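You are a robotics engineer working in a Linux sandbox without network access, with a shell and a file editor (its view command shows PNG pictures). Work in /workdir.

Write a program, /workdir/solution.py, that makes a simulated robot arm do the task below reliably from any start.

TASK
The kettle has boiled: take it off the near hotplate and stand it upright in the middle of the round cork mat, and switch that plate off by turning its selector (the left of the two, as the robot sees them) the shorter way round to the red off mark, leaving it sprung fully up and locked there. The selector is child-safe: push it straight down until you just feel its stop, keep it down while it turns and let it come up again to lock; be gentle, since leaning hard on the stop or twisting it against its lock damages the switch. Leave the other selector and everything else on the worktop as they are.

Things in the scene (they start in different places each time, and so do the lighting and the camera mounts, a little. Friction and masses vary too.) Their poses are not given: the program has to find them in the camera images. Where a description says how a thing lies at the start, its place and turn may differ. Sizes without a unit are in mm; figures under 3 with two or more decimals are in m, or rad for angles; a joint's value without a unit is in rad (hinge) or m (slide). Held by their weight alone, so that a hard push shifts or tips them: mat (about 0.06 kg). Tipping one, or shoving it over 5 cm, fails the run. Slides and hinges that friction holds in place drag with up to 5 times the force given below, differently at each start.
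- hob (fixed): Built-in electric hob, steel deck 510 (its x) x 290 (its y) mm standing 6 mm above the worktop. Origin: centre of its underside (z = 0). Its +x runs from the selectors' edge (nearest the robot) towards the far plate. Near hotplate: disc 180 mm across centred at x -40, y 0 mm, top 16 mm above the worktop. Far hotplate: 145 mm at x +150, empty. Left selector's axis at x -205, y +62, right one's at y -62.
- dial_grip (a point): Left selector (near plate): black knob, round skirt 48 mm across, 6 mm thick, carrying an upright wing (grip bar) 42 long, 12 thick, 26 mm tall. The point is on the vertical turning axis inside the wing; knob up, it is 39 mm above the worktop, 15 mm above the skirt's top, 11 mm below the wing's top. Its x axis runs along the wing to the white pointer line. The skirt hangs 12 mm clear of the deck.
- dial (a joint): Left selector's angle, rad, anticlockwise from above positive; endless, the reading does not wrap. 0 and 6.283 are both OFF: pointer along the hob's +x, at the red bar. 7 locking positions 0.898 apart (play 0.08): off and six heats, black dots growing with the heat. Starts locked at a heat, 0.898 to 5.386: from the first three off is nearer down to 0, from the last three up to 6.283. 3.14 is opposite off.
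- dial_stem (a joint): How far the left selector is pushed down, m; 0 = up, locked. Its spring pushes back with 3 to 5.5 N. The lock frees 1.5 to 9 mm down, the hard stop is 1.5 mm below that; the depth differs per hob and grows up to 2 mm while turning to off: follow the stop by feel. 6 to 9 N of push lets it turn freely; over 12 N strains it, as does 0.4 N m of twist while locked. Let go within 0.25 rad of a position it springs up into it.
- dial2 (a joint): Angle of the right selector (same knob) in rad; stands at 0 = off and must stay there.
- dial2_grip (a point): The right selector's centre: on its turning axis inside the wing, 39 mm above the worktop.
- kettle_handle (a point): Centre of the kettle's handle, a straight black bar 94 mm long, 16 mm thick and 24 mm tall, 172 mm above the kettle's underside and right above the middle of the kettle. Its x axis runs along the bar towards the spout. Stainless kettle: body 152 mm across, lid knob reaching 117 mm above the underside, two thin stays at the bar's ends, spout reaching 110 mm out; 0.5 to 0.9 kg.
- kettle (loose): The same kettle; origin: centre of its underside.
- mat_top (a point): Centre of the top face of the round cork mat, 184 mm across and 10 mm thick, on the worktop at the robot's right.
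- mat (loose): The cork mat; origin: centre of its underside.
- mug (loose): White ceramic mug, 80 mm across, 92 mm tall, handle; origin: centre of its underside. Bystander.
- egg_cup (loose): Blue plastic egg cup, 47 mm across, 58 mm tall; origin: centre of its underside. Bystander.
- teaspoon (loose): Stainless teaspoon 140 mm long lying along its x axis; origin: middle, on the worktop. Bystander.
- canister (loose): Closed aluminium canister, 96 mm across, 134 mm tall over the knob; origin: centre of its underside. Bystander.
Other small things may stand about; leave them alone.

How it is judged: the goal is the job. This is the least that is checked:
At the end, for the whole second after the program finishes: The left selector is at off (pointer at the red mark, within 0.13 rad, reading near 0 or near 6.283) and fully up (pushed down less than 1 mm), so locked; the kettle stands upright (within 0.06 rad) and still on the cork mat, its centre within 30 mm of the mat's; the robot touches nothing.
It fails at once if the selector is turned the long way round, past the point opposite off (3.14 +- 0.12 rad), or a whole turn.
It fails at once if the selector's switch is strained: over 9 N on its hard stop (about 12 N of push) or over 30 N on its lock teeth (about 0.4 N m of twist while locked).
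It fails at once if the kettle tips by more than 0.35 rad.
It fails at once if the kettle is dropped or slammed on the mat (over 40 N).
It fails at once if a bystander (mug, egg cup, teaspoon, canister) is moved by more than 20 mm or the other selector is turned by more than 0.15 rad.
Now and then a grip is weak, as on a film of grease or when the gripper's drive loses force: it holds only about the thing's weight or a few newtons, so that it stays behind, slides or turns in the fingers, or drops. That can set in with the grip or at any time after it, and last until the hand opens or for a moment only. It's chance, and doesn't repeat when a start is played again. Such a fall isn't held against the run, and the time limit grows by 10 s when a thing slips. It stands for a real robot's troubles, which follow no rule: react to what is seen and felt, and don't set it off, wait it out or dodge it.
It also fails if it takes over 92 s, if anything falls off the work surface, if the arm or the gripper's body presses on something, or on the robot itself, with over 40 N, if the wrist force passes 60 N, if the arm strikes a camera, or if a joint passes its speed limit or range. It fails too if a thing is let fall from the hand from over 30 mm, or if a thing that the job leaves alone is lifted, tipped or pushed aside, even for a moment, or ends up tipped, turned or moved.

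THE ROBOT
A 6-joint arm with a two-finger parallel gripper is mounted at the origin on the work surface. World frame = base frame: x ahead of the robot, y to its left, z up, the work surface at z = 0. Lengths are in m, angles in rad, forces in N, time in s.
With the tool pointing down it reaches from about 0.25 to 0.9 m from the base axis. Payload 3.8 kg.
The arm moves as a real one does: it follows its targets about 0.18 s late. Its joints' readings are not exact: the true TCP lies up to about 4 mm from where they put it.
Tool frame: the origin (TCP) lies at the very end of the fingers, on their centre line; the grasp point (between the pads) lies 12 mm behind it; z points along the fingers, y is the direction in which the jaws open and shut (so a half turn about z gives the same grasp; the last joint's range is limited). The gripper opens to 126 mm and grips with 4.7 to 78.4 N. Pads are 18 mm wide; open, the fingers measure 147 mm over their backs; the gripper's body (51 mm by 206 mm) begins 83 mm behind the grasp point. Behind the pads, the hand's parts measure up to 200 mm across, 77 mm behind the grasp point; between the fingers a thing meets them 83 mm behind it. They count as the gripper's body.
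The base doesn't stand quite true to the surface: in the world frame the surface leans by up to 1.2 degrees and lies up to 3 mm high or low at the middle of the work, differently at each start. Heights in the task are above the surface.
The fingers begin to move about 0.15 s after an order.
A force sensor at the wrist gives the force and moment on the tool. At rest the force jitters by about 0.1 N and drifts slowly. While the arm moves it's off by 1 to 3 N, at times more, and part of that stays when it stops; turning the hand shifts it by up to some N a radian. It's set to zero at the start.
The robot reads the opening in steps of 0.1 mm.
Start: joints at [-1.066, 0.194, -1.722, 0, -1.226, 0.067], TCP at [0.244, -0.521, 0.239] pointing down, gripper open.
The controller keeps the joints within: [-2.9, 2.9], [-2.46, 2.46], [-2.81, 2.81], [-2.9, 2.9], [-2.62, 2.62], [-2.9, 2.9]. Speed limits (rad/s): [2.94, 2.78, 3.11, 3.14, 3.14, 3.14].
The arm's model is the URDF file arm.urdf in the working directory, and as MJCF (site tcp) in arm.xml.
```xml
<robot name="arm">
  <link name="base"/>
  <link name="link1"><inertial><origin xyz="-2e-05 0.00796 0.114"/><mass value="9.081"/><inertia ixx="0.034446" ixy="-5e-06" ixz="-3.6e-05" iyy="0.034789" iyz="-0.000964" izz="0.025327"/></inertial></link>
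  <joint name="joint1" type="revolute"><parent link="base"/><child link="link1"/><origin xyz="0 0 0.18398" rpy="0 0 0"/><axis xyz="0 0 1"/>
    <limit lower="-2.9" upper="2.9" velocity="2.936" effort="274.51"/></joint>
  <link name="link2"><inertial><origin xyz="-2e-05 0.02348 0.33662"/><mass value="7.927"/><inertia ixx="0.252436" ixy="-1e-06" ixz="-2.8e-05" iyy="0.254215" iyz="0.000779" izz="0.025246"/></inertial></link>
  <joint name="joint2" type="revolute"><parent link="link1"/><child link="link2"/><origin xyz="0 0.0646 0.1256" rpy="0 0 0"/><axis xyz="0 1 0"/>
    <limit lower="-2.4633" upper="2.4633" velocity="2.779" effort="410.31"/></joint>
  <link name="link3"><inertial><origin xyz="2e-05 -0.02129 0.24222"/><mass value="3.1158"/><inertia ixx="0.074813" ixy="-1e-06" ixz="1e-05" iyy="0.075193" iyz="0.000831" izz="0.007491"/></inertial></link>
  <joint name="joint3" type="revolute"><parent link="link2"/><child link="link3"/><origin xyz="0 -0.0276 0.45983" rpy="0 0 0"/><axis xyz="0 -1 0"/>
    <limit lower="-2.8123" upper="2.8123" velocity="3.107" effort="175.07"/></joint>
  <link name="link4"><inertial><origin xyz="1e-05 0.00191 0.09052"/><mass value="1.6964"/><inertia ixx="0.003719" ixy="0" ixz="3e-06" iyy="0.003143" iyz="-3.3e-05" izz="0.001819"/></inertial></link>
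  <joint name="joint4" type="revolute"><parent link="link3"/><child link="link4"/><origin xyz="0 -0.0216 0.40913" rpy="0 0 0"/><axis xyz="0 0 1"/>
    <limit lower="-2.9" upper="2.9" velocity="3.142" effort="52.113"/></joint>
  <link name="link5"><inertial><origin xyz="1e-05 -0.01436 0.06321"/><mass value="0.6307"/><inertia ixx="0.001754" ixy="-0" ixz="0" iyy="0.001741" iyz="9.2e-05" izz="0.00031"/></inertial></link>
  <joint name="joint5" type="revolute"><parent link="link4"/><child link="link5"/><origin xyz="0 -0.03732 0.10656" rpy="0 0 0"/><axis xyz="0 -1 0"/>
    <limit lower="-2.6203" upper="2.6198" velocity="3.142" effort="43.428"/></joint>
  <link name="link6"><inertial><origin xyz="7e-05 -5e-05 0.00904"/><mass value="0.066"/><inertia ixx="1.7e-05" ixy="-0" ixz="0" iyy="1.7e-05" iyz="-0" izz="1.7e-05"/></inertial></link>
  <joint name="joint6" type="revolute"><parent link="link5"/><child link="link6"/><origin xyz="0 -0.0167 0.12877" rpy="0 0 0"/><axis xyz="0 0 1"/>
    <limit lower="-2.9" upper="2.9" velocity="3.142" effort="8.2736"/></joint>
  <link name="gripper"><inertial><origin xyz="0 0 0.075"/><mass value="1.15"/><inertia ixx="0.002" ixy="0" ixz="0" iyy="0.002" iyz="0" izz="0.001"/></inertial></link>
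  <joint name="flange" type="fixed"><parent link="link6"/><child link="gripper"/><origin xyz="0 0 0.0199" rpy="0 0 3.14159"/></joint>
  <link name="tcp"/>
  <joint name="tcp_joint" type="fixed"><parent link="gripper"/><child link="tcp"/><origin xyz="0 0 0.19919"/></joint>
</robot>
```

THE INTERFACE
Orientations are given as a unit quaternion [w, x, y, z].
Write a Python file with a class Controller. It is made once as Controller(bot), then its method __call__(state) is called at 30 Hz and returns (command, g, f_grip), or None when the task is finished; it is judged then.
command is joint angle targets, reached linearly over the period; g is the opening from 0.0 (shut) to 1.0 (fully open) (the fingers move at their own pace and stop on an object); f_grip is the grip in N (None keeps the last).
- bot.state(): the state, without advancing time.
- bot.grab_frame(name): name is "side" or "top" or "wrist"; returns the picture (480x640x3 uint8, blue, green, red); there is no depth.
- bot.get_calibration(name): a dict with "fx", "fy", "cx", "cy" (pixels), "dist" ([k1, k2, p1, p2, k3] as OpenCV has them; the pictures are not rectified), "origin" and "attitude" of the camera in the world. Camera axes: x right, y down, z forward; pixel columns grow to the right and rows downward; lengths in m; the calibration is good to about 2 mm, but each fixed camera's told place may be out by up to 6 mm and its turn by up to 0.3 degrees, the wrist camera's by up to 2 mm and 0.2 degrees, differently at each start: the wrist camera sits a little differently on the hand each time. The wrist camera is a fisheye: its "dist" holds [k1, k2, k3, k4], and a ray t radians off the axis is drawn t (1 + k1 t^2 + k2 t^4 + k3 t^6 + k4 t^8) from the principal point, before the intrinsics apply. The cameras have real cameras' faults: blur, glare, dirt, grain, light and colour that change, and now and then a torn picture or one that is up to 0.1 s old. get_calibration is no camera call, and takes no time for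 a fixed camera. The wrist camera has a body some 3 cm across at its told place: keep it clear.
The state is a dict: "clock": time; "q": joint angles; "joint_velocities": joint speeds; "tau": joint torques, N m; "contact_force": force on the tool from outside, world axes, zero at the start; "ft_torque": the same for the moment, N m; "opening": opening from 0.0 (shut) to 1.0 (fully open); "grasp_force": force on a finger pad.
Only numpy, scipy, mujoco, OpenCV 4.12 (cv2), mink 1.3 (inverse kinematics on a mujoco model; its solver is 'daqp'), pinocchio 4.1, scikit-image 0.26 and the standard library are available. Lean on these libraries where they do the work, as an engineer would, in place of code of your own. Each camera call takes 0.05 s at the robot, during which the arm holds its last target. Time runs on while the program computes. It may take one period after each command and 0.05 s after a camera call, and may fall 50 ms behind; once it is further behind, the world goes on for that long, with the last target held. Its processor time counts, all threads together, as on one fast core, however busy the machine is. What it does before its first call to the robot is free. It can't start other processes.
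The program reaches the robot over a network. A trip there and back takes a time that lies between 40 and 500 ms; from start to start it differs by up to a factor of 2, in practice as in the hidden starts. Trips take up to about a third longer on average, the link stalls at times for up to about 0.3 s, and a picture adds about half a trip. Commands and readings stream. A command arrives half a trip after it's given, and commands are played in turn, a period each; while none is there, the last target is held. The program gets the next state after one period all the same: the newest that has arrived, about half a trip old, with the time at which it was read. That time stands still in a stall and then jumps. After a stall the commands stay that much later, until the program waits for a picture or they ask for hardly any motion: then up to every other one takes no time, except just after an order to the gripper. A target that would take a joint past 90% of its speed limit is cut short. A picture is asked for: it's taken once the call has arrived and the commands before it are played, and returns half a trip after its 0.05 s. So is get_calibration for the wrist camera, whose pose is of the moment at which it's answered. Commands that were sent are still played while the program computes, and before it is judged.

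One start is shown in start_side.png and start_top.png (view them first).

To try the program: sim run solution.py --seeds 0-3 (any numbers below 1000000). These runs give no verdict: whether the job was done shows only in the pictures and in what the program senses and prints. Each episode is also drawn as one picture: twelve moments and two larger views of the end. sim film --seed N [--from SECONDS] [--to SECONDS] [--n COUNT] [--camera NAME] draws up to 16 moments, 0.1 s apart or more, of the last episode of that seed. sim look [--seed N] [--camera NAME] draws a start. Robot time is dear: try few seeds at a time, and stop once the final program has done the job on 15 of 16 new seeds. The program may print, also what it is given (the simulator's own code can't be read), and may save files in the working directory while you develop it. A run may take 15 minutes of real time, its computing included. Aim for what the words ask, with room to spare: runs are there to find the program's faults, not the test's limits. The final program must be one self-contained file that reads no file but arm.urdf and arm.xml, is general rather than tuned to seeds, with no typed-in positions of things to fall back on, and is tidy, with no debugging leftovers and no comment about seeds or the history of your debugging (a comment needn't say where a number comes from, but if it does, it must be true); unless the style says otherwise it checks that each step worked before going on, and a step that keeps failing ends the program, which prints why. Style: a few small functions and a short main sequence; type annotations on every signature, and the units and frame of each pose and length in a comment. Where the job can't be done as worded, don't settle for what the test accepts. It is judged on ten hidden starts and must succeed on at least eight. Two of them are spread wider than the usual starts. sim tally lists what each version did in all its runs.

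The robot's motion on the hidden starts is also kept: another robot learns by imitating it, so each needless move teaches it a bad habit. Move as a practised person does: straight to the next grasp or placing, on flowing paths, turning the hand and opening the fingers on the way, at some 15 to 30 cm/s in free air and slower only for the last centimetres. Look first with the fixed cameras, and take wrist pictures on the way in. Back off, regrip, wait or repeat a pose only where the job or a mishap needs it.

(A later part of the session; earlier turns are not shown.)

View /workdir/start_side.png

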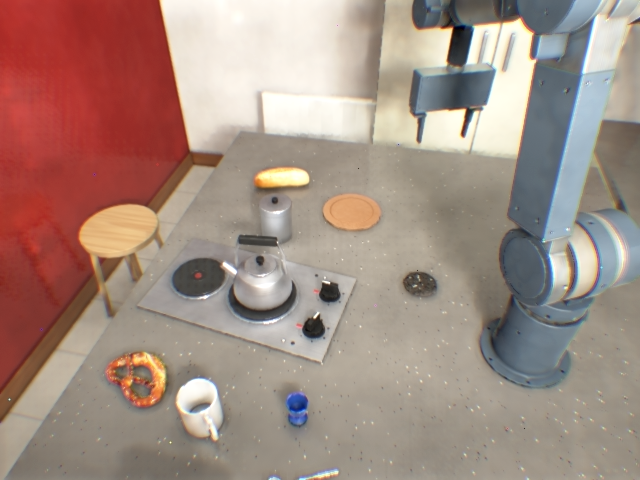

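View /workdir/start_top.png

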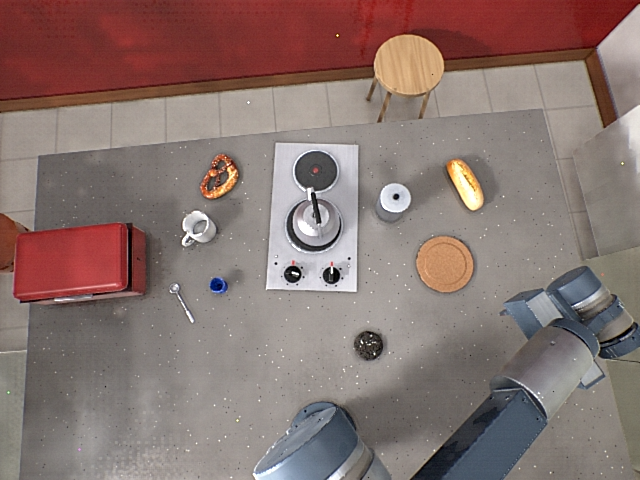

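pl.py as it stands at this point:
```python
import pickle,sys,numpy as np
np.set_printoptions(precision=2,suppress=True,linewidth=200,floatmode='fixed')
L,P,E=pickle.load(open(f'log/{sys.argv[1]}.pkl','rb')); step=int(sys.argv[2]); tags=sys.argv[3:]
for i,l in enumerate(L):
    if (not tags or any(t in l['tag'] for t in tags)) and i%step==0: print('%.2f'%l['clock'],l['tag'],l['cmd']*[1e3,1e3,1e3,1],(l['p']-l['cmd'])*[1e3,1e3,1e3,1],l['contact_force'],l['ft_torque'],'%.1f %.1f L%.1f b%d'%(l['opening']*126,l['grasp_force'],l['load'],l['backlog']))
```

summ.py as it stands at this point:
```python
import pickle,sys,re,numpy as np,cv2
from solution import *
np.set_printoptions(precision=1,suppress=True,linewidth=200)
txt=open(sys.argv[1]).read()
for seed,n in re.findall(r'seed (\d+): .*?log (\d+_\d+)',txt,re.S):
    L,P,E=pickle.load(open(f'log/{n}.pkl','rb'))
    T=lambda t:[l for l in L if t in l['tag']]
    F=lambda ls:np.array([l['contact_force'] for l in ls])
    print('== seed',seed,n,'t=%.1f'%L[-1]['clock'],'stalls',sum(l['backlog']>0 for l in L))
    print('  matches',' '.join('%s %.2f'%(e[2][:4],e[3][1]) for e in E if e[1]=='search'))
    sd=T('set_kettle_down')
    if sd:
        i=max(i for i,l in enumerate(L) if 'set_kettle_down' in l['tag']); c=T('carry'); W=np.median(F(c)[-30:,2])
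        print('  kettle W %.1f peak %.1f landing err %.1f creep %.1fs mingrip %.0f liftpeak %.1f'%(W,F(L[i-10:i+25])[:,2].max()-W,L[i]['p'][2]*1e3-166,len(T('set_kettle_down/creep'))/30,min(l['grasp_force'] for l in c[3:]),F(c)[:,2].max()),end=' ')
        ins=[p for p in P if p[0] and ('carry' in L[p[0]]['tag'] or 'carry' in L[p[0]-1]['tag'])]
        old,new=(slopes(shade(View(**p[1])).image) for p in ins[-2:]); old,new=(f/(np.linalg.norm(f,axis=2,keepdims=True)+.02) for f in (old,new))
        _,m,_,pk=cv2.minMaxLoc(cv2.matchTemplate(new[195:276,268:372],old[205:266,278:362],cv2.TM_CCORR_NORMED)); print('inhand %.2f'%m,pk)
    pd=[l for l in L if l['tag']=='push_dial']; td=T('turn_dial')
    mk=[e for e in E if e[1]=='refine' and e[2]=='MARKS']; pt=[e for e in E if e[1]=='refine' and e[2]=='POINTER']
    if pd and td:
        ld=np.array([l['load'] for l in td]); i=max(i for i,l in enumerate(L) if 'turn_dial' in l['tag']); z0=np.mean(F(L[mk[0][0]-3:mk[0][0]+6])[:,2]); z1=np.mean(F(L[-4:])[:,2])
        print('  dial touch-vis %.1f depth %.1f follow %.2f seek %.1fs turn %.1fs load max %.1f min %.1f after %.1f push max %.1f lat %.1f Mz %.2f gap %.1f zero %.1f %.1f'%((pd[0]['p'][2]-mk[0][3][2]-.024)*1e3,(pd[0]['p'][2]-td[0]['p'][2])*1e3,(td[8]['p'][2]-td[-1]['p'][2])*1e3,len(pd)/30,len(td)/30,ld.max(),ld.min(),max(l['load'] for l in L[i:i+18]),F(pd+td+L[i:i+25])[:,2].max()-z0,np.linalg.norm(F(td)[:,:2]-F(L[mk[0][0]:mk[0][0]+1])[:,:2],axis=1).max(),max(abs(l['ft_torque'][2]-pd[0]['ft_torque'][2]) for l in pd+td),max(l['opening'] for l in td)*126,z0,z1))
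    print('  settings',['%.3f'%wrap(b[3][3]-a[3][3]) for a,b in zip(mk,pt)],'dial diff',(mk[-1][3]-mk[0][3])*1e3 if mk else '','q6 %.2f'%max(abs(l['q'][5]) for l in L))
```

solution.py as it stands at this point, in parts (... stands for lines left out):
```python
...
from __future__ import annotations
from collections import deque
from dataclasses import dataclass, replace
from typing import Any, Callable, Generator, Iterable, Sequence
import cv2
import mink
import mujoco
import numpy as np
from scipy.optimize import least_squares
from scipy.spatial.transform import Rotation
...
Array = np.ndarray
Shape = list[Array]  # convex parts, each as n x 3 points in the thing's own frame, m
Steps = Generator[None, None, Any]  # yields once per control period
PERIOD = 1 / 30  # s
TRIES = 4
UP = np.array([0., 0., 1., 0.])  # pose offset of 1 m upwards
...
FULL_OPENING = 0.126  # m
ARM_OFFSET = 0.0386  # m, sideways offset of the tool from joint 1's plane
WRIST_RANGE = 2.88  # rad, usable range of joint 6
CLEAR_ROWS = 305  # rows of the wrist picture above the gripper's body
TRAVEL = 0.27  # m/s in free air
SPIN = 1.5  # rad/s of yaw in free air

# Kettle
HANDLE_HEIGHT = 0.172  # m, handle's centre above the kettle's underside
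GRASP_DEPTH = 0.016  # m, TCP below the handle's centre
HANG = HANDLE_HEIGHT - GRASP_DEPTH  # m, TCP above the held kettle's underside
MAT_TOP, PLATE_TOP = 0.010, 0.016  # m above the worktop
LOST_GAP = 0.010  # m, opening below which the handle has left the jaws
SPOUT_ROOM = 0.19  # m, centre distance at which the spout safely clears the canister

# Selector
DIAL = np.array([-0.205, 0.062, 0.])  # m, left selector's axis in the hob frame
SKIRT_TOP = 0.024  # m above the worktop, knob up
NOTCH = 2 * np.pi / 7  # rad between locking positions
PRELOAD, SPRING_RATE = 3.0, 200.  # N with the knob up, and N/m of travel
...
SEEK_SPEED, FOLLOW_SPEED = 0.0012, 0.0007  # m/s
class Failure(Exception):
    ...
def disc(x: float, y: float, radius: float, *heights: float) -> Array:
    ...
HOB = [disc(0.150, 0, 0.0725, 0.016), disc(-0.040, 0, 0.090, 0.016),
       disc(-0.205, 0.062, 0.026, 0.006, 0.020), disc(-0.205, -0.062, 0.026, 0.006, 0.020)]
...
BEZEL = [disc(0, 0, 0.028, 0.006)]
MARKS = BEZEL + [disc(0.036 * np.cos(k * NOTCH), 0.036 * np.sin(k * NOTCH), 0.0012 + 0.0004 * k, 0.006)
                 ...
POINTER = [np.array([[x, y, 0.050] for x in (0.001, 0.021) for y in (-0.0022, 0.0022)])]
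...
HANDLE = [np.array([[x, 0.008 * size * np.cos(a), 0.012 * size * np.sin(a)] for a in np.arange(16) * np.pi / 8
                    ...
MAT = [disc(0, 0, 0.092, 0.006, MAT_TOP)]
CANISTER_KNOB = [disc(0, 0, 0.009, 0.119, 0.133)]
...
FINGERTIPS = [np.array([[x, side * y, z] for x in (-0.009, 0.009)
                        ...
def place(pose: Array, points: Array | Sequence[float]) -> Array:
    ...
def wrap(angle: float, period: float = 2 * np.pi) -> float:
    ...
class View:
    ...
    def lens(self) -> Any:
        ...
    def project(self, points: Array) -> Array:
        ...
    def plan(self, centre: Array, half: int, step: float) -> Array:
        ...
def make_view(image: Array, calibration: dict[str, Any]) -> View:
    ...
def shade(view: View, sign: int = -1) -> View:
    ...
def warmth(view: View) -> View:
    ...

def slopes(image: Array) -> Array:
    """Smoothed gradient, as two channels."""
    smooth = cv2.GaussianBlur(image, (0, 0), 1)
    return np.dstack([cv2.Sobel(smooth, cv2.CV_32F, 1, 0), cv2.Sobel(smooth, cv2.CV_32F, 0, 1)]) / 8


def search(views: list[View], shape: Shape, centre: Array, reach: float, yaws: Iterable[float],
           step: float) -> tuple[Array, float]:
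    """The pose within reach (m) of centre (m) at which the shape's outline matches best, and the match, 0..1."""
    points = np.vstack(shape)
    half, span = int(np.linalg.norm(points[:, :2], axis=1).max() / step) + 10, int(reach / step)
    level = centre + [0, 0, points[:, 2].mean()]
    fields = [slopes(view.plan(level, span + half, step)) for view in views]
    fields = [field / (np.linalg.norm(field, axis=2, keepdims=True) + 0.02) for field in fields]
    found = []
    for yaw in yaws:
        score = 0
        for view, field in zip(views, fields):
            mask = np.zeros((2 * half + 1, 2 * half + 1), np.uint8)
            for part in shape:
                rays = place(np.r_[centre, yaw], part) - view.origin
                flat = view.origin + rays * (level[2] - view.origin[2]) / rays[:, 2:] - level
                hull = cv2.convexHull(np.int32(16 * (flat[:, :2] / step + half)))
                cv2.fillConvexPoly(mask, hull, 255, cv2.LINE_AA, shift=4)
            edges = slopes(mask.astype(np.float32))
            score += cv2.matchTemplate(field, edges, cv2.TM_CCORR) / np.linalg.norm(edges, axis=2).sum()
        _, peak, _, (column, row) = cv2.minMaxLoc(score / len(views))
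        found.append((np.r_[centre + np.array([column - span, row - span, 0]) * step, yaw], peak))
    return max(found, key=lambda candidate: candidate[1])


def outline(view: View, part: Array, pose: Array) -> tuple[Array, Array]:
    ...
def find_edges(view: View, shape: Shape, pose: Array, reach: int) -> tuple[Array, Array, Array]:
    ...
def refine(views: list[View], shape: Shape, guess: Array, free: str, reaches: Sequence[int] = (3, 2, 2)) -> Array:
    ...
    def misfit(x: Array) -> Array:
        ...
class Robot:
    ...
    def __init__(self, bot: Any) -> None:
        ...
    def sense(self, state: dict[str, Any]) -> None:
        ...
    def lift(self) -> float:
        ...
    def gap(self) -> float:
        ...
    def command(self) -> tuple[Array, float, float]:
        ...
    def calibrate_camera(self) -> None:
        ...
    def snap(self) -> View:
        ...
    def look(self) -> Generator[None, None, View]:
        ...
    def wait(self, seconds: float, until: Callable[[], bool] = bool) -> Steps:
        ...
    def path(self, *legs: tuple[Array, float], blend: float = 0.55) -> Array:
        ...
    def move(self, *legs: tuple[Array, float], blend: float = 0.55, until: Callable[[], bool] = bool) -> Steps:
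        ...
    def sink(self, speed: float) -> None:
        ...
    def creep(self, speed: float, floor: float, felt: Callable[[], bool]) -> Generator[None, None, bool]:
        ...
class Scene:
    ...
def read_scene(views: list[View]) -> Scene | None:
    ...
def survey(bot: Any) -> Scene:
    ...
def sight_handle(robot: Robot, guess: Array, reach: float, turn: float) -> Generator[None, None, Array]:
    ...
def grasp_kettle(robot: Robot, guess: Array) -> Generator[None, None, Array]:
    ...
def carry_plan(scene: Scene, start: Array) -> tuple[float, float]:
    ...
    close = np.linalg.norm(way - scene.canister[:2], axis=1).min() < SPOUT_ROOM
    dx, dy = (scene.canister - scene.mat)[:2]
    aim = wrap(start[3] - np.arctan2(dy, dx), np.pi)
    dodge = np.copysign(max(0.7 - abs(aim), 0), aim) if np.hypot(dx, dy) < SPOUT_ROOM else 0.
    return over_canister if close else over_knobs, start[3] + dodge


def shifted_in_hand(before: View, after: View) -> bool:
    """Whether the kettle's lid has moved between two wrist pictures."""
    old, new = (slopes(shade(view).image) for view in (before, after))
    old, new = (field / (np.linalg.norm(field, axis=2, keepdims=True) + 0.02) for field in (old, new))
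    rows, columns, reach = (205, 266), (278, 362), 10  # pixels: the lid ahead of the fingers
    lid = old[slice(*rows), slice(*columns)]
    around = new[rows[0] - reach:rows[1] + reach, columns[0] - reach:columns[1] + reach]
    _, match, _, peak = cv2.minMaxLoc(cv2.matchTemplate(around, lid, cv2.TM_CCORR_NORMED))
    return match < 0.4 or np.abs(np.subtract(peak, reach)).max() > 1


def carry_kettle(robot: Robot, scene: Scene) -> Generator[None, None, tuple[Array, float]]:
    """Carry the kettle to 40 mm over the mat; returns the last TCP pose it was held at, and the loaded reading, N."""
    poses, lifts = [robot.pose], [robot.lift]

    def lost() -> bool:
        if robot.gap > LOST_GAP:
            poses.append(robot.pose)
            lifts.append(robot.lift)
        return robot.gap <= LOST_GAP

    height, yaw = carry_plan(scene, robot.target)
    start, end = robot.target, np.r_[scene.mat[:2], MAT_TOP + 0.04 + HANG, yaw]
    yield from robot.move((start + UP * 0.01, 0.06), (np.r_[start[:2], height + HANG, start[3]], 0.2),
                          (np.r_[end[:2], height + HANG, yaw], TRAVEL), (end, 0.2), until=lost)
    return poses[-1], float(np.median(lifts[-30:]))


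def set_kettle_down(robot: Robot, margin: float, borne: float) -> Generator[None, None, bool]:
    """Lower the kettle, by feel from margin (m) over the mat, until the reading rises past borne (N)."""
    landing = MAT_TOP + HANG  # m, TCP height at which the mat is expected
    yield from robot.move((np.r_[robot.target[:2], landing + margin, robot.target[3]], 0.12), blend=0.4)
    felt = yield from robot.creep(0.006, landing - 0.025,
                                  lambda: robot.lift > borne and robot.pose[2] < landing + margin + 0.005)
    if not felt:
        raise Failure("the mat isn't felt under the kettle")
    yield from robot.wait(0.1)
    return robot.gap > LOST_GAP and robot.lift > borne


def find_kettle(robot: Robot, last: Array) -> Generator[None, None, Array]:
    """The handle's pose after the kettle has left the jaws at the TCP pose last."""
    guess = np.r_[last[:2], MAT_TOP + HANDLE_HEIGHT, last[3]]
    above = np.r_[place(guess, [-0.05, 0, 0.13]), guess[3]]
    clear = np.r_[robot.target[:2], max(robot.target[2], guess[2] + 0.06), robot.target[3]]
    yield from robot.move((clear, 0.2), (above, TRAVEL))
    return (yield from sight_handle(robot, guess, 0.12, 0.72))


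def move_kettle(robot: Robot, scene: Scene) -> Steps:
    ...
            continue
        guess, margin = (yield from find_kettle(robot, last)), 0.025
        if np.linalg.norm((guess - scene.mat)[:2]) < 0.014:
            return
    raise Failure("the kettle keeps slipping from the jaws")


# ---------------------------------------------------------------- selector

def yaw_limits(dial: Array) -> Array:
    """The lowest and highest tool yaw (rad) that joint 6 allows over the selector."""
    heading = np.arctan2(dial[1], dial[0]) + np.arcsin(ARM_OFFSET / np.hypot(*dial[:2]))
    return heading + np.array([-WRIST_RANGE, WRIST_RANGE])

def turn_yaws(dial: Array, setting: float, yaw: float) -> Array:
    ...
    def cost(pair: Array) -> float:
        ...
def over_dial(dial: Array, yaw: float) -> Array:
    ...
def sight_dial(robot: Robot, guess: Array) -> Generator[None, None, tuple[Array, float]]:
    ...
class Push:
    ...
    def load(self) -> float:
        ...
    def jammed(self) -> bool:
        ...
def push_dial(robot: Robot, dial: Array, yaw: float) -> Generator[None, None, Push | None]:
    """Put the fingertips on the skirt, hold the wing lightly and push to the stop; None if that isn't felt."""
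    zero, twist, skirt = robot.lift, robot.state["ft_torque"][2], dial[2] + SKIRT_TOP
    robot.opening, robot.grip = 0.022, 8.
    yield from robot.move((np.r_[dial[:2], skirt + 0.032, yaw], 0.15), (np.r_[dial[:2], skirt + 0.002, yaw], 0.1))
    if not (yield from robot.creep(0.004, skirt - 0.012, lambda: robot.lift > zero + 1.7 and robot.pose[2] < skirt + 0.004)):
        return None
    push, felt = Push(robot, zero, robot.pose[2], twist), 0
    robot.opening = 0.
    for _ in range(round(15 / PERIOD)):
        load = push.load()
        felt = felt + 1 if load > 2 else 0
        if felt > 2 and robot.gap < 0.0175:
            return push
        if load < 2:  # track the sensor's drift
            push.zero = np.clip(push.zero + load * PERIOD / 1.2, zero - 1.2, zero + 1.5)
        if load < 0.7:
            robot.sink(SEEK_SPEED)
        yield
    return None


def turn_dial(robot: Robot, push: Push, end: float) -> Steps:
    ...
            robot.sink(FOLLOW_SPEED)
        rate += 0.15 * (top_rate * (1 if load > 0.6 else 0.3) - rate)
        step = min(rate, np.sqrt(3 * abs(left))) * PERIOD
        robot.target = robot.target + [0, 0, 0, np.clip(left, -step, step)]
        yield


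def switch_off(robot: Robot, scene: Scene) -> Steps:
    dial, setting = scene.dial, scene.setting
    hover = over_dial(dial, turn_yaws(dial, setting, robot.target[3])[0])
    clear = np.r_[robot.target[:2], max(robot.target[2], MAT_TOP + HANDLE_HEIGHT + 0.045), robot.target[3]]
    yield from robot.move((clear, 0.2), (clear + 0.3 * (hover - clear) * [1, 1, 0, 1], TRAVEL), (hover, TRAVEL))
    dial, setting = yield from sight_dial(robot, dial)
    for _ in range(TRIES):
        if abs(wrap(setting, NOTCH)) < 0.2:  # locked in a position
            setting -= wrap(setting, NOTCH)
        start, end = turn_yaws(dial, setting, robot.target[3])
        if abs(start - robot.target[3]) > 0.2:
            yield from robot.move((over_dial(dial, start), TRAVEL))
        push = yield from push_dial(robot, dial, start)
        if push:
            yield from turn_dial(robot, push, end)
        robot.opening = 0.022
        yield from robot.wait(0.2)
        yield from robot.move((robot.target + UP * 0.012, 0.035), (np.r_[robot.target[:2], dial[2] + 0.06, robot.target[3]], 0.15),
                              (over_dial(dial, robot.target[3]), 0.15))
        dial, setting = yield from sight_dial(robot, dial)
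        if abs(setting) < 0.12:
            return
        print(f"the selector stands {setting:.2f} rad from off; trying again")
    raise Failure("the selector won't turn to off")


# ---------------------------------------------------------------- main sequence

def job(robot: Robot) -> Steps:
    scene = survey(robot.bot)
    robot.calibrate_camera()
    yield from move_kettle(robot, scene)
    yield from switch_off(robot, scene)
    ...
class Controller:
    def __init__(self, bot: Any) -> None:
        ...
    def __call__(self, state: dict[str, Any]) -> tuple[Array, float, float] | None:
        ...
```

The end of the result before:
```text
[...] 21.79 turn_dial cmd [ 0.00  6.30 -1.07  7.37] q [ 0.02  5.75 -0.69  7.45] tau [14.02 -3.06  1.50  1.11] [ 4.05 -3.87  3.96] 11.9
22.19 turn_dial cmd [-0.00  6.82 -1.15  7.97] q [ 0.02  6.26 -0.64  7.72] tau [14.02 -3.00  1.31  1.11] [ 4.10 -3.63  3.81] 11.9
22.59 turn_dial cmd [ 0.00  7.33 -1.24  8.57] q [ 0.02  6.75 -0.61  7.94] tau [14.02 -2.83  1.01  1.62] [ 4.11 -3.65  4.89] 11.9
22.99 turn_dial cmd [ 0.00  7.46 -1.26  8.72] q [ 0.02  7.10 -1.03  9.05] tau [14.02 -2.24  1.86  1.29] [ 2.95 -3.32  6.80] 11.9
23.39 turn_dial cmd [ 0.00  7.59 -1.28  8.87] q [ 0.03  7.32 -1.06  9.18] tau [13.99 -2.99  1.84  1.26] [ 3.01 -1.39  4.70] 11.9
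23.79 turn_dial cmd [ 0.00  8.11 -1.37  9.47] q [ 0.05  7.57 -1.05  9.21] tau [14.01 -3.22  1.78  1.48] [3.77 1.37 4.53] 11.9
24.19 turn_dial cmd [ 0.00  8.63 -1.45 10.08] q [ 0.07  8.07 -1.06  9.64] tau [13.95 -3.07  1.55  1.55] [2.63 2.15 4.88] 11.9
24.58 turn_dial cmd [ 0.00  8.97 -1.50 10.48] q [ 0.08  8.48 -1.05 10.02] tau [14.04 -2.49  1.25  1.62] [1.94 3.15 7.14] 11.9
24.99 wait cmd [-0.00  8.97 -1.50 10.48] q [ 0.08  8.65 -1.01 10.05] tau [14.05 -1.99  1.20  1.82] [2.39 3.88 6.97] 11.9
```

```bash
cd /workdir; python - <<'E'
s=open('solution.py').read()
def rep(a,b,n=1):
    global s
    assert s.count(a)==n,a
    s=s.replace(a,b)
def between(a,b,new):
    global s
    i,j=s.index(a),s.index(b); s=s[:i]+new+s[j:]
rep('= bool)','= lambda: False)',2)
between('def shifted_in_hand','def carry_kettle','''def slide_in_hand(before: View, after: View) -> float:
    """How far the kettle may have slid down in the jaws between two wrist pictures, m."""
    old, new = (edge_field(shade(view).image) for view in (before, after))
    (top, bottom), (left, right), reach = (205, 266), (278, 362), 10  # pixels: the lid ahead of the fingers
    scores = cv2.matchTemplate(new[top - reach:bottom + reach, left - reach:right + reach],
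                               old[top:bottom, left:right], cv2.TM_CCORR_NORMED)
    _, match, _, (_, row) = cv2.minMaxLoc(scores)
    return min(0.003 * abs(row - reach), MOST_SLIDE) if match > 0.4 else MOST_SLIDE  # 3 mm a pixel


''')
rep('LOST_GAP = 0.010','MOST_SLIDE = 0.027  # m that the handle can slide down before it leaves the jaws\nLOST_GAP = 0.010')
rep('''def search(''','''def edge_field(image: Array) -> Array:
    """The gradient, scaled so that all clear edges count alike."""
    field = slopes(image)
    return field / (np.linalg.norm(field, axis=2, keepdims=True) + 0.02)


def search(''')
rep('''    fields = [slopes(view.plan(level, span + half, step)) for view in views]
    fields = [field / (np.linalg.norm(field, axis=2, keepdims=True) + 0.02) for field in fields]
''','''    fields = [edge_field(view.plan(level, span + half, step)) for view in views]
''')
between('def set_kettle_down','def find_kettle','''def set_kettle_down(robot: Robot, margin: float, loaded: float) -> Steps:
    """Lower the kettle, by feel from margin (m) over the mat, until its weight leaves the reading loaded (N)."""
    def unloaded() -> bool:
        return robot.lift > loaded + 2.8 and robot.pose[2] < landing + margin + 0.005

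    landing = MAT_TOP + HANG  # m, TCP height at which the mat is expected
    yield from robot.move((at_height(robot.target, landing + min(margin, SETDOWN_HEIGHT)), 0.12), blend=0.4)
    while (yield from robot.creep(0.005, landing - 0.025, unloaded)):
        yield from robot.wait(0.1)
        if unloaded():
            return
    raise Failure("the mat isn't felt under the kettle")


''')
rep('MOST_SLIDE = 0.027','SETDOWN_HEIGHT = 0.04  # m over the mat at which the carry ends\nMOST_SLIDE = 0.027')
rep('Carry the kettle to 40 mm over the mat;','Carry the kettle to over the mat;')
rep('MAT_TOP + 0.04 + HANG','MAT_TOP + SETDOWN_HEIGHT + HANG')
rep('(np.r_[start[:2], height + HANG, start[3]], 0.2)','(at_height(start, height + HANG), 0.2)')
rep('(np.r_[end[:2], height + HANG, yaw], TRAVEL)','(at_height(end, height + HANG), TRAVEL)')
rep('''def wrap(''','''def at_height(pose: Array, z: float) -> Array:
    """The same pose at the height z, m."""
    return np.r_[pose[:2], z, pose[3]]


def wrap(''')
between('def find_kettle','# ---------------------------------------------------------------- selector','''def clear_of_kettle(robot: Robot) -> Array:
    """The TCP pose straight above the present target that clears the standing kettle's handle."""
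    return at_height(robot.target, max(robot.target[2], PLATE_TOP + HANDLE_HEIGHT + 0.04))


def find_kettle(robot: Robot, last: Array) -> Generator[None, None, Array]:
    """The handle's pose after the kettle has left the jaws at the TCP pose last."""
    guess = at_height(last, MAT_TOP + HANDLE_HEIGHT)
    yield from robot.move((clear_of_kettle(robot), 0.2), (np.r_[place(guess, [-0.05, 0, 0.13]), guess[3]], TRAVEL))
    return (yield from sight_handle(robot, guess, 0.12, 0.72))


def move_kettle(robot: Robot, scene: Scene) -> Steps:
    """Take the kettle to the mat, and pick it up again wherever it slips."""
    guess, margin = scene.handle, 0.011  # m; the margin covers the worktop's lean
    for attempt in range(TRIES):
        handle = yield from grasp_kettle(robot, guess)
        if attempt == 0:  # the close look shows how far the fixed cameras are out
            error = (handle - guess) * [1, 1, 0, 0]
            scene.mat, scene.dial = scene.mat + error, scene.dial + error
        gripped, placed = robot.snap(), False
        last, loaded = yield from carry_kettle(robot, scene)
        if robot.gap > LOST_GAP:
            slide = slide_in_hand(gripped, robot.snap())
            yield from set_kettle_down(robot, margin + slide, loaded)
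            last, placed = robot.pose, robot.gap > LOST_GAP and slide < 0.01
        robot.opening = 0.07
        yield from robot.wait(0.2)
        if placed:
            return
        print("the kettle slipped in the jaws")
        if np.linalg.norm((last - handle)[:2]) < 0.015 and last[2] < handle[2] + 0.03:  # it stayed behind
            guess = handle
        else:
            guess, margin = (yield from find_kettle(robot, last)), 0.024
            if np.linalg.norm((guess - scene.mat)[:2]) < 0.014:
                return
    raise Failure("the kettle keeps slipping from the jaws")


''')
rep('robot.opening, robot.grip = 0.022, 8.','robot.opening, robot.grip = 0.022, 6.')
between('def switch_off','# ---------------------------------------------------------------- main','''def let_dial_up(robot: Robot, push: Push) -> Generator[None, None, bool]:
    """Rise with the knob, still holding it, as letting go on the stop jolts it; True if the spring followed."""
    yield from robot.move((at_height(robot.target, push.top + 0.0005), 0.04), blend=0.2)
    yield from robot.wait(1.5, until=lambda: robot.pose[2] > push.top - 0.0007)
    return robot.lift > push.zero + 0.5


def switch_off(robot: Robot, scene: Scene) -> Steps:
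    """Turn the selector to off, and go on from wherever it stands if it isn't seen there."""
    clear = clear_of_kettle(robot)
    hover = over_dial(scene.dial, turn_yaws(scene.dial, scene.setting, clear[3])[0])
    yield from robot.move((clear, 0.2), (at_height(0.7 * clear + 0.3 * hover, clear[2]), TRAVEL), (hover, TRAVEL))
    dial, setting = yield from sight_dial(robot, scene.dial)
    for _ in range(TRIES):
        if abs(wrap(setting, NOTCH)) < 0.2:  # locked in a position
            setting -= wrap(setting, NOTCH)
        start, end = turn_yaws(dial, setting, robot.target[3])
        if abs(start - robot.target[3]) > 0.2:
            yield from robot.move((over_dial(dial, start), TRAVEL))
        push, sprung = (yield from push_dial(robot, dial, start)), False
        if push:
            yield from turn_dial(robot, push, end)
            sprung = yield from let_dial_up(robot, push)
        robot.opening = 0.024
        yield from robot.wait(0.1)
        yield from robot.move((at_height(robot.target, dial[2] + 0.06), 0.15), (over_dial(dial, robot.target[3]), 0.15))
        dial, setting = yield from sight_dial(robot, dial)
        if sprung and abs(setting) < 0.12:
            return
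        print(f"the selector stands {setting:.2f} rad from off, {'' if sprung else 'not '}sprung up; trying again")
    raise Failure("the selector won't lock at off")


''')
open('solution.py','w').write(s)
t=open('summ.py').read()
t=t.replace("max(l['load'] for l in L[i:i+18])","max(l['load'] for l in T('let_dial_up'))")
t=t.replace("    print('  settings'","""        up=T('let_dial_up'); j=max(i for i,l in enumerate(L) if 'let_dial_up' in l['tag']); print('  rise %.1fs endlift %.1f minlift after %.1f'%(len(up)/30,F(L[j-1:j+2])[:,2].mean()-z0,F(L[j:j+30])[:,2].min()-z0))
    print('  settings'""")
open('summ.py','w').write(t)
E
cat solution.py devtail.py > dev.py; sim run dev.py --seeds 0,2,6 > out.txt; grep -v -e printed -e drawn out.txt; python summ.py out.txt; python pl.py $(grep -o 'log [0-9_]*' out.txt | head -1| cut -c5-) 2 | tail -55 | cut -c1-170
```

```text
seed 0: ran (30.4 s, 0.39 s of it while the program computed)
  peaks (forces smoothed over 0.04 s; joint_speed as a share of its limit): {'wrist_N': 15.3, 'joint_speed': 0.31}
    done: the kettle is on the mat and the plate is off
    log 19094_5
seed 2: ran (37.57 s, 0.47 s of it while the program computed)
  peaks (forces smoothed over 0.04 s; joint_speed as a share of its limit): {'wrist_N': 10.93, 'joint_speed': 0.26}
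    the kettle slipped in the jaws
    done: the kettle is on the mat and the plate is off
    log 19102_18
seed 6: ran (29.94 s, 0.39 s of it while the program computed)
  peaks (forces smoothed over 0.04 s; joint_speed as a share of its limit): {'wrist_N': 15.13, 'joint_speed': 0.32}
    done: the kettle is on the mat and the plate is off
    log 19093_211
3 run
== seed 0 19094_5 t=29.0 stalls 13
  matches HOB 0.68 HOB 0.67 HOB 0.61 HAND 0.62 MAT 0.77 CANI 0.74 POIN 0.83 HAND 0.63 MARK 0.78 POIN 0.85 MARK 0.78 POIN 0.86
  kettle W -7.3 peak 20.9 landing err -3.3 creep 3.2s mingrip 55 liftpeak 5.7 inhand 0.77 (10, 10)
  dial touch-vis 0.1 depth 4.0 follow 1.82 seek 2.8s turn 4.8s load max 3.8 min -0.5 after 2.9 push max 8.3 lat 8.2 Mz 0.03 gap 12.1 zero -0.2 -0.1
  rise 1.9s endlift 3.9 minlift after -0.8
  settings ['2.639', '0.035'] dial diff [1.2 1.1 0.5 2. ] q6 2.33
== seed 2 19102_18 t=36.1 stalls 17
  matches HOB 0.74 HOB 0.71 HOB 0.64 HAND 0.60 MAT 0.78 CANI 0.75 POIN 0.86 HAND 0.68 HAND 0.69 MARK 0.75 POIN 0.88 MARK 0.76 POIN 0.89
  kettle W -6.0 peak 14.3 landing err -0.3 creep 6.2s mingrip 39 liftpeak 7.8 inhand 0.81 (10, 4)
  dial touch-vis -1.2 depth 6.6 follow 1.28 seek 5.2s turn 3.5s load max 3.7 min -0.7 after 3.6 push max 8.9 lat 6.4 Mz 0.04 gap 11.9 zero -0.2 0.1
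  rise 1.9s endlift 3.7 minlift after -0.9
  settings ['1.831', '0.029'] dial diff [ 0.   0.2 -0.4  0.5] q6 1.67
== seed 6 19093_211 t=28.5 stalls 16
  matches HOB 0.77 HOB 0.74 HOB 0.66 HAND 0.73 MAT 0.78 CANI 0.79 POIN 0.86 HAND 0.73 MARK 0.70 POIN 0.80 MARK 0.70 POIN 0.80
  kettle W -8.1 peak 21.1 landing err 1.2 creep 3.0s mingrip 55 liftpeak 2.7 inhand 0.71 (10, 11)
  dial touch-vis 0.0 depth 5.8 follow 0.49 seek 4.1s turn 3.0s load max 5.5 min 0.1 after 4.8 push max 10.8 lat 10.1 Mz 0.03 gap 12.1 zero -0.1 0.5
  rise 1.3s endlift 3.5 minlift after -0.8
  settings ['-0.851', '0.000'] dial diff [-0.7  0.7  0.7  2. ] q6 1.45
25.10 turn_dial [480.92  71.10  22.34  -0.10] [0.82 0.27 0.53 0.23] [-0.63  5.51  6.69] [ 1.39 -0.14  0.03] 12.1 7.2 L2.1 b0
25.17 turn_dial [480.92  71.10  22.34  -0.12] [0.82 0.27 0.52 0.20] [-0.22  5.28  6.85] [ 1.40 -0.17  0.02] 12.1 7.3 L2.3 b0
25.23 turn_dial [480.92  71.10  22.34  -0.14] [0.82 0.27 0.52 0.17] [0.34 4.52 7.07] [ 1.40 -0.18  0.02] 12.1 7.3 L2.6 b0
25.30 turn_dial [480.92  71.10  22.34  -0.14] [0.83 0.28 0.53 0.13] [-0.37  5.65  6.93] [ 1.42 -0.18  0.02] 12.1 7.3 L2.4 b0
25.37 turn_dial [480.92  71.10  22.34  -0.14] [0.82 0.27 0.52 0.09] [-0.00  5.41  7.22] [ 1.41 -0.20  0.02] 12.1 7.3 L2.4 b0
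25.43 turn_dial [480.92  71.10  22.34  -0.14] [0.82 0.27 0.52 0.06] [-0.15  6.01  6.86] [ 1.44 -0.21  0.02] 12.1 7.3 L2.5 b0
25.50 turn_dial [480.92  71.10  22.34  -0.14] [0.83 0.28 0.52 0.03] [0.02 5.89 6.92] [ 1.43 -0.20  0.01] 12.1 7.3 L2.4 b0
25.57 let_dial_up/move [480.92  71.10  22.41  -0.14] [0.83 0.27 0.45 0.02] [0.25 5.35 6.35] [ 1.41 -0.24  0.01] 12.1 7.3 L2.3 b0
25.63 let_dial_up/move [480.92  71.10  23.38  -0.14] [ 0.83  0.27 -0.52  0.01] [0.08 5.53 6.88] [ 1.42 -0.24  0.01] 12.1 7.3 L2.2 b0
25.70 let_dial_up/move [480.92  71.10  25.67  -0.14] [ 0.83  0.27 -2.81  0.00] [-0.00  5.52  7.22] [ 1.42 -0.23  0.02] 12.1 7.3 L2.6 b0
25.77 let_dial_up/move [480.92  71.10  28.01  -0.14] [ 0.83  0.27 -5.15  0.00] [0.18 5.72 7.33] [ 1.43 -0.22  0.02] 12.1 7.3 L2.9 b0
25.83 let_dial_up/move [480.92  71.10  29.10  -0.14] [ 0.83  0.28 -6.24  0.00] [0.20 5.62 7.29] [ 1.43 -0.23  0.02] 12.1 7.3 L2.8 b0
25.90 let_dial_up/move [480.92  71.10  29.22  -0.14] [ 0.83  0.27 -6.36  0.00] [0.01 5.92 7.17] [ 1.44 -0.23  0.01] 12.1 7.3 L2.8 b0
25.97 let_dial_up/wait [480.92  71.10  29.22  -0.14] [ 0.83  0.27 -6.36  0.00] [-0.09  5.71  7.35] [ 1.43 -0.22  0.00] 12.1 7.3 L2.8 b0
26.03 let_dial_up/wait [480.92  71.10  29.22  -0.14] [ 0.83  0.27 -6.36  0.00] [0.15 5.71 7.34] [ 1.44 -0.22  0.00] 12.1 7.3 L2.8 b0
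26.10 let_dial_up/wait [480.92  71.10  29.22  -0.14] [ 0.84  0.27 -6.29 -0.00] [-0.00  5.32  5.98] [ 1.38 -0.23  0.01] 12.1 7.1 L2.5 b0
26.17 let_dial_up/wait [480.92  71.10  29.22  -0.14] [ 0.80  0.26 -5.74 -0.00] [1.69 5.34 4.10] [ 1.36 -0.59  0.02] 12.1 6.9 L0.3 b0
26.23 let_dial_up/wait [480.92  71.10  29.22  -0.14] [ 0.78  0.26 -5.20 -0.00] [1.92 5.09 3.82] [ 1.33 -0.65  0.01] 12.1 6.9 L-0.3 b0
26.30 let_dial_up/wait [480.92  71.10  29.22  -0.14] [ 0.78  0.26 -4.89 -0.00] [2.18 5.31 3.40] [ 1.31 -0.69  0.01] 12.1 6.9 L-0.5 b0
26.37 let_dial_up/wait [480.92  71.10  29.22  -0.14] [ 0.77  0.26 -4.78 -0.00] [2.18 4.97 3.69] [ 1.31 -0.71 -0.01] 12.1 6.8 L-0.5 b0
26.43 let_dial_up/wait [480.92  71.10  29.22  -0.14] [ 0.77  0.25 -4.76 -0.00] [2.32 5.22 3.61] [ 1.31 -0.76  0.02] 12.1 6.8 L-0.4 b0
26.50 let_dial_up/wait [480.92  71.10  29.22  -0.14] [ 0.77  0.26 -4.76 -0.00] [2.29 5.19 3.79] [ 1.32 -0.76  0.01] 12.1 6.9 L-0.4 b0
26.57 let_dial_up/wait [480.92  71.10  29.22  -0.14] [ 0.76  0.25 -4.76 -0.00] [2.30 5.12 3.73] [ 1.31 -0.75  0.00] 12.1 6.9 L-0.4 b0
26.63 let_dial_up/wait [480.92  71.10  29.22  -0.14] [ 0.77  0.25 -4.75 -0.00] [2.45 5.23 3.41] [ 1.33 -0.77  0.02] 12.1 6.9 L-0.5 b0
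26.70 let_dial_up/wait [480.92  71.10  29.22  -0.14] [ 0.77  0.25 -4.76 -0.00] [2.46 5.25 3.63] [ 1.32 -0.78  0.01] 12.1 6.9 L-0.6 b0
26.77 let_dial_up/wait [480.92  71.10  29.22  -0.14] [ 0.77  0.25 -4.76 -0.00] [2.52 5.04 3.52] [ 1.32 -0.78  0.00] 12.1 6.9 L-0.5 b0
26.83 let_dial_up/wait [480.92  71.10  29.22  -0.14] [ 0.76  0.25 -4.76 -0.00] [2.42 5.20 3.86] [ 1.32 -0.77  0.00] 12.1 6.9 L-0.5 b0
26.90 let_dial_up/wait [480.92  71.10  29.22  -0.14] [ 0.77  0.25 -4.76 -0.00] [2.26 4.92 3.73] [ 1.31 -0.77  0.02] 12.1 6.9 L-0.4 b0
26.92 let_dial_up/wait [480.92  71.10  29.22  -0.14] [ 0.77  0.25 -4.76 -0.00] [2.40 5.09 3.62] [ 1.32 -0.78  0.01] 12.1 6.9 L-0.5 b1
26.92 let_dial_up/wait [480.92  71.10  29.22  -0.14] [ 0.77  0.25 -4.76 -0.00] [2.40 5.09 3.62] [ 1.32 -0.78  0.01] 12.1 6.9 L-0.5 b3
26.92 let_dial_up/wait [480.92  71.10  29.22  -0.14] [ 0.77  0.25 -4.76 -0.00] [2.40 5.09 3.62] [ 1.32 -0.78  0.01] 12.1 6.9 L-0.5 b5
27.17 let_dial_up/wait [480.92  71.10  29.22  -0.14] [ 0.76  0.25 -4.76 -0.00] [2.35 5.09 3.54] [ 1.32 -0.76  0.00] 12.1 6.9 L-0.5 b3
27.23 let_dial_up/wait [480.92  71.10  29.22  -0.14] [ 0.77  0.25 -4.76 -0.00] [2.28 5.23 3.51] [ 1.33 -0.76  0.02] 12.1 6.9 L-0.6 b1
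27.30 let_dial_up/wait [480.92  71.10  29.22  -0.14] [ 0.77  0.25 -4.76 -0.00] [2.49 5.10 3.62] [ 1.34 -0.76  0.01] 12.1 6.9 L-0.5 b0
27.37 let_dial_up/wait [480.92  71.10  29.22  -0.14] [ 0.77  0.25 -4.76 -0.00] [2.54 5.09 3.55] [ 1.32 -0.77  0.01] 12.1 6.9 L-0.5 b0
27.43 wait [480.92  71.10  29.22  -0.14] [ 0.77  0.25 -4.76 -0.00] [2.54 5.19 3.71] [ 1.32 -0.77  0.01] 12.1 6.9 L-0.5 b0
27.50 wait [480.92  71.10  29.22  -0.14] [ 0.77  0.25 -4.75 -0.00] [2.47 5.25 3.57] [ 1.34 -0.77  0.01] 12.1 6.9 L-0.5 b0
27.57 move [480.92  71.10  29.34  -0.14] [ 0.77  0.25 -4.87 -0.00] [2.44 5.02 3.82] [ 1.33 -0.77  0.01] 12.1 6.9 L-0.4 b0
27.63 move [480.92  71.10  30.13  -0.14] [ 0.77  0.25 -5.66 -0.00] [2.48 5.30 3.63] [ 1.31 -0.76  0.01] 12.1 6.9 L-0.4 b0
27.70 move [480.92  71.10  32.40  -0.14] [ 0.77  0.25 -7.93 -0.00] [2.47 4.99 3.63] [ 1.33 -0.77  0.01] 12.1 6.9 L-0.5 b0
27.77 move [480.91  71.10  36.81  -0.14] [ -0.17  -0.03 -12.48  -0.00] [-1.40 -2.67  3.42] [-0.54 -0.04  0.01] 15.7 2.0 L-0.4 b0
27.83 move [480.67  71.14  43.42  -0.14] [ -1.15  -0.35 -18.83  -0.00] [-1.89 -2.22  3.13] [-0.47  0.03  0.01] 21.9 1.9 L-0.6 b0
27.90 move [479.72  71.27  51.58  -0.14] [ -0.38  -0.52 -25.96  -0.00] [-1.06 -2.48  2.99] [-0.44 -0.02  0.01] 23.5 1.6 L-0.8 b0
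27.97 move [477.67  71.56  60.09  -0.14] [  1.56  -0.84 -32.67  -0.00] [-0.73 -2.19  2.08] [-0.29 -0.17  0.00] 23.9 1.3 L-1.0 b0
28.03 move [474.68  71.99  67.60  -0.14] [  3.89  -1.40 -37.45  -0.00] [-1.31 -0.03 -0.14] [-0.00  0.05  0.01] 24.0 0.0 L-1.7 b0
28.10 move [471.40  72.45  73.26  -0.14] [  5.89  -2.15 -38.96  -0.00] [-0.95 -0.23 -0.33] [-0.01  0.03  0.02] 24.0 0.0 L-2.4 b0
28.17 move [468.63  72.84  76.89  -0.14] [  7.49  -2.81 -36.63  -0.00] [-1.18  0.49 -1.06] [0.00 0.07 0.01] 24.0 0.0 L-1.7 b0
28.23 move [466.90  73.09  78.77  -0.14] [  8.98  -2.88 -30.45  -0.00] [-1.64 -0.19 -0.87] [-0.02  0.05  0.02] 24.0 0.0 L-0.3 b0
28.30 move [466.21  73.19  79.47  -0.14] [  9.55  -2.25 -22.13  -0.00] [-1.21  0.33  0.23] [-0.00  0.02  0.00] 24.0 0.0 L2.0 b0
28.37 move [466.08  73.21  79.61  -0.14] [  9.13  -1.30 -13.61  -0.00] [-1.68  0.15  0.78] [-0.00  0.04  0.00] 24.0 0.0 L4.6 b0
28.43 sight_dial/look/wait [466.07  73.21  79.61  -0.14] [ 8.98 -0.13 -6.04 -0.00] [-2.12 -0.65  0.45] [-0.01  0.06  0.02] 24.0 0.0 L6.4 b0
28.50 sight_dial/look/wait [466.07  73.21  79.61  -0.14] [ 8.47  0.83 -0.71  0.00] [-1.44 -0.41  0.91] [0.01 0.02 0.01] 24.0 0.0 L7.4 b0
28.57 sight_dial/look/wait [466.07  73.21  79.61  -0.14] [6.29 1.07 1.45 0.00] [-0.98 -0.45  0.21] [0.00 0.04 0.01] 24.0 0.0 L7.8 b0
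28.63 sight_dial/look/wait [466.07  73.21  79.61  -0.14] [3.61 0.81 1.43 0.00] [-1.15 -0.01  0.13] [0.01 0.06 0.01] 24.0 0.0 L7.3 b0
28.96  [466.07  73.21  79.61  -0.14] [0.37 0.15 0.10 0.00] [-1.36  0.18 -0.12] [ 0.02  0.05 -0.01] 24.0 0.0 L0.0 b0
```

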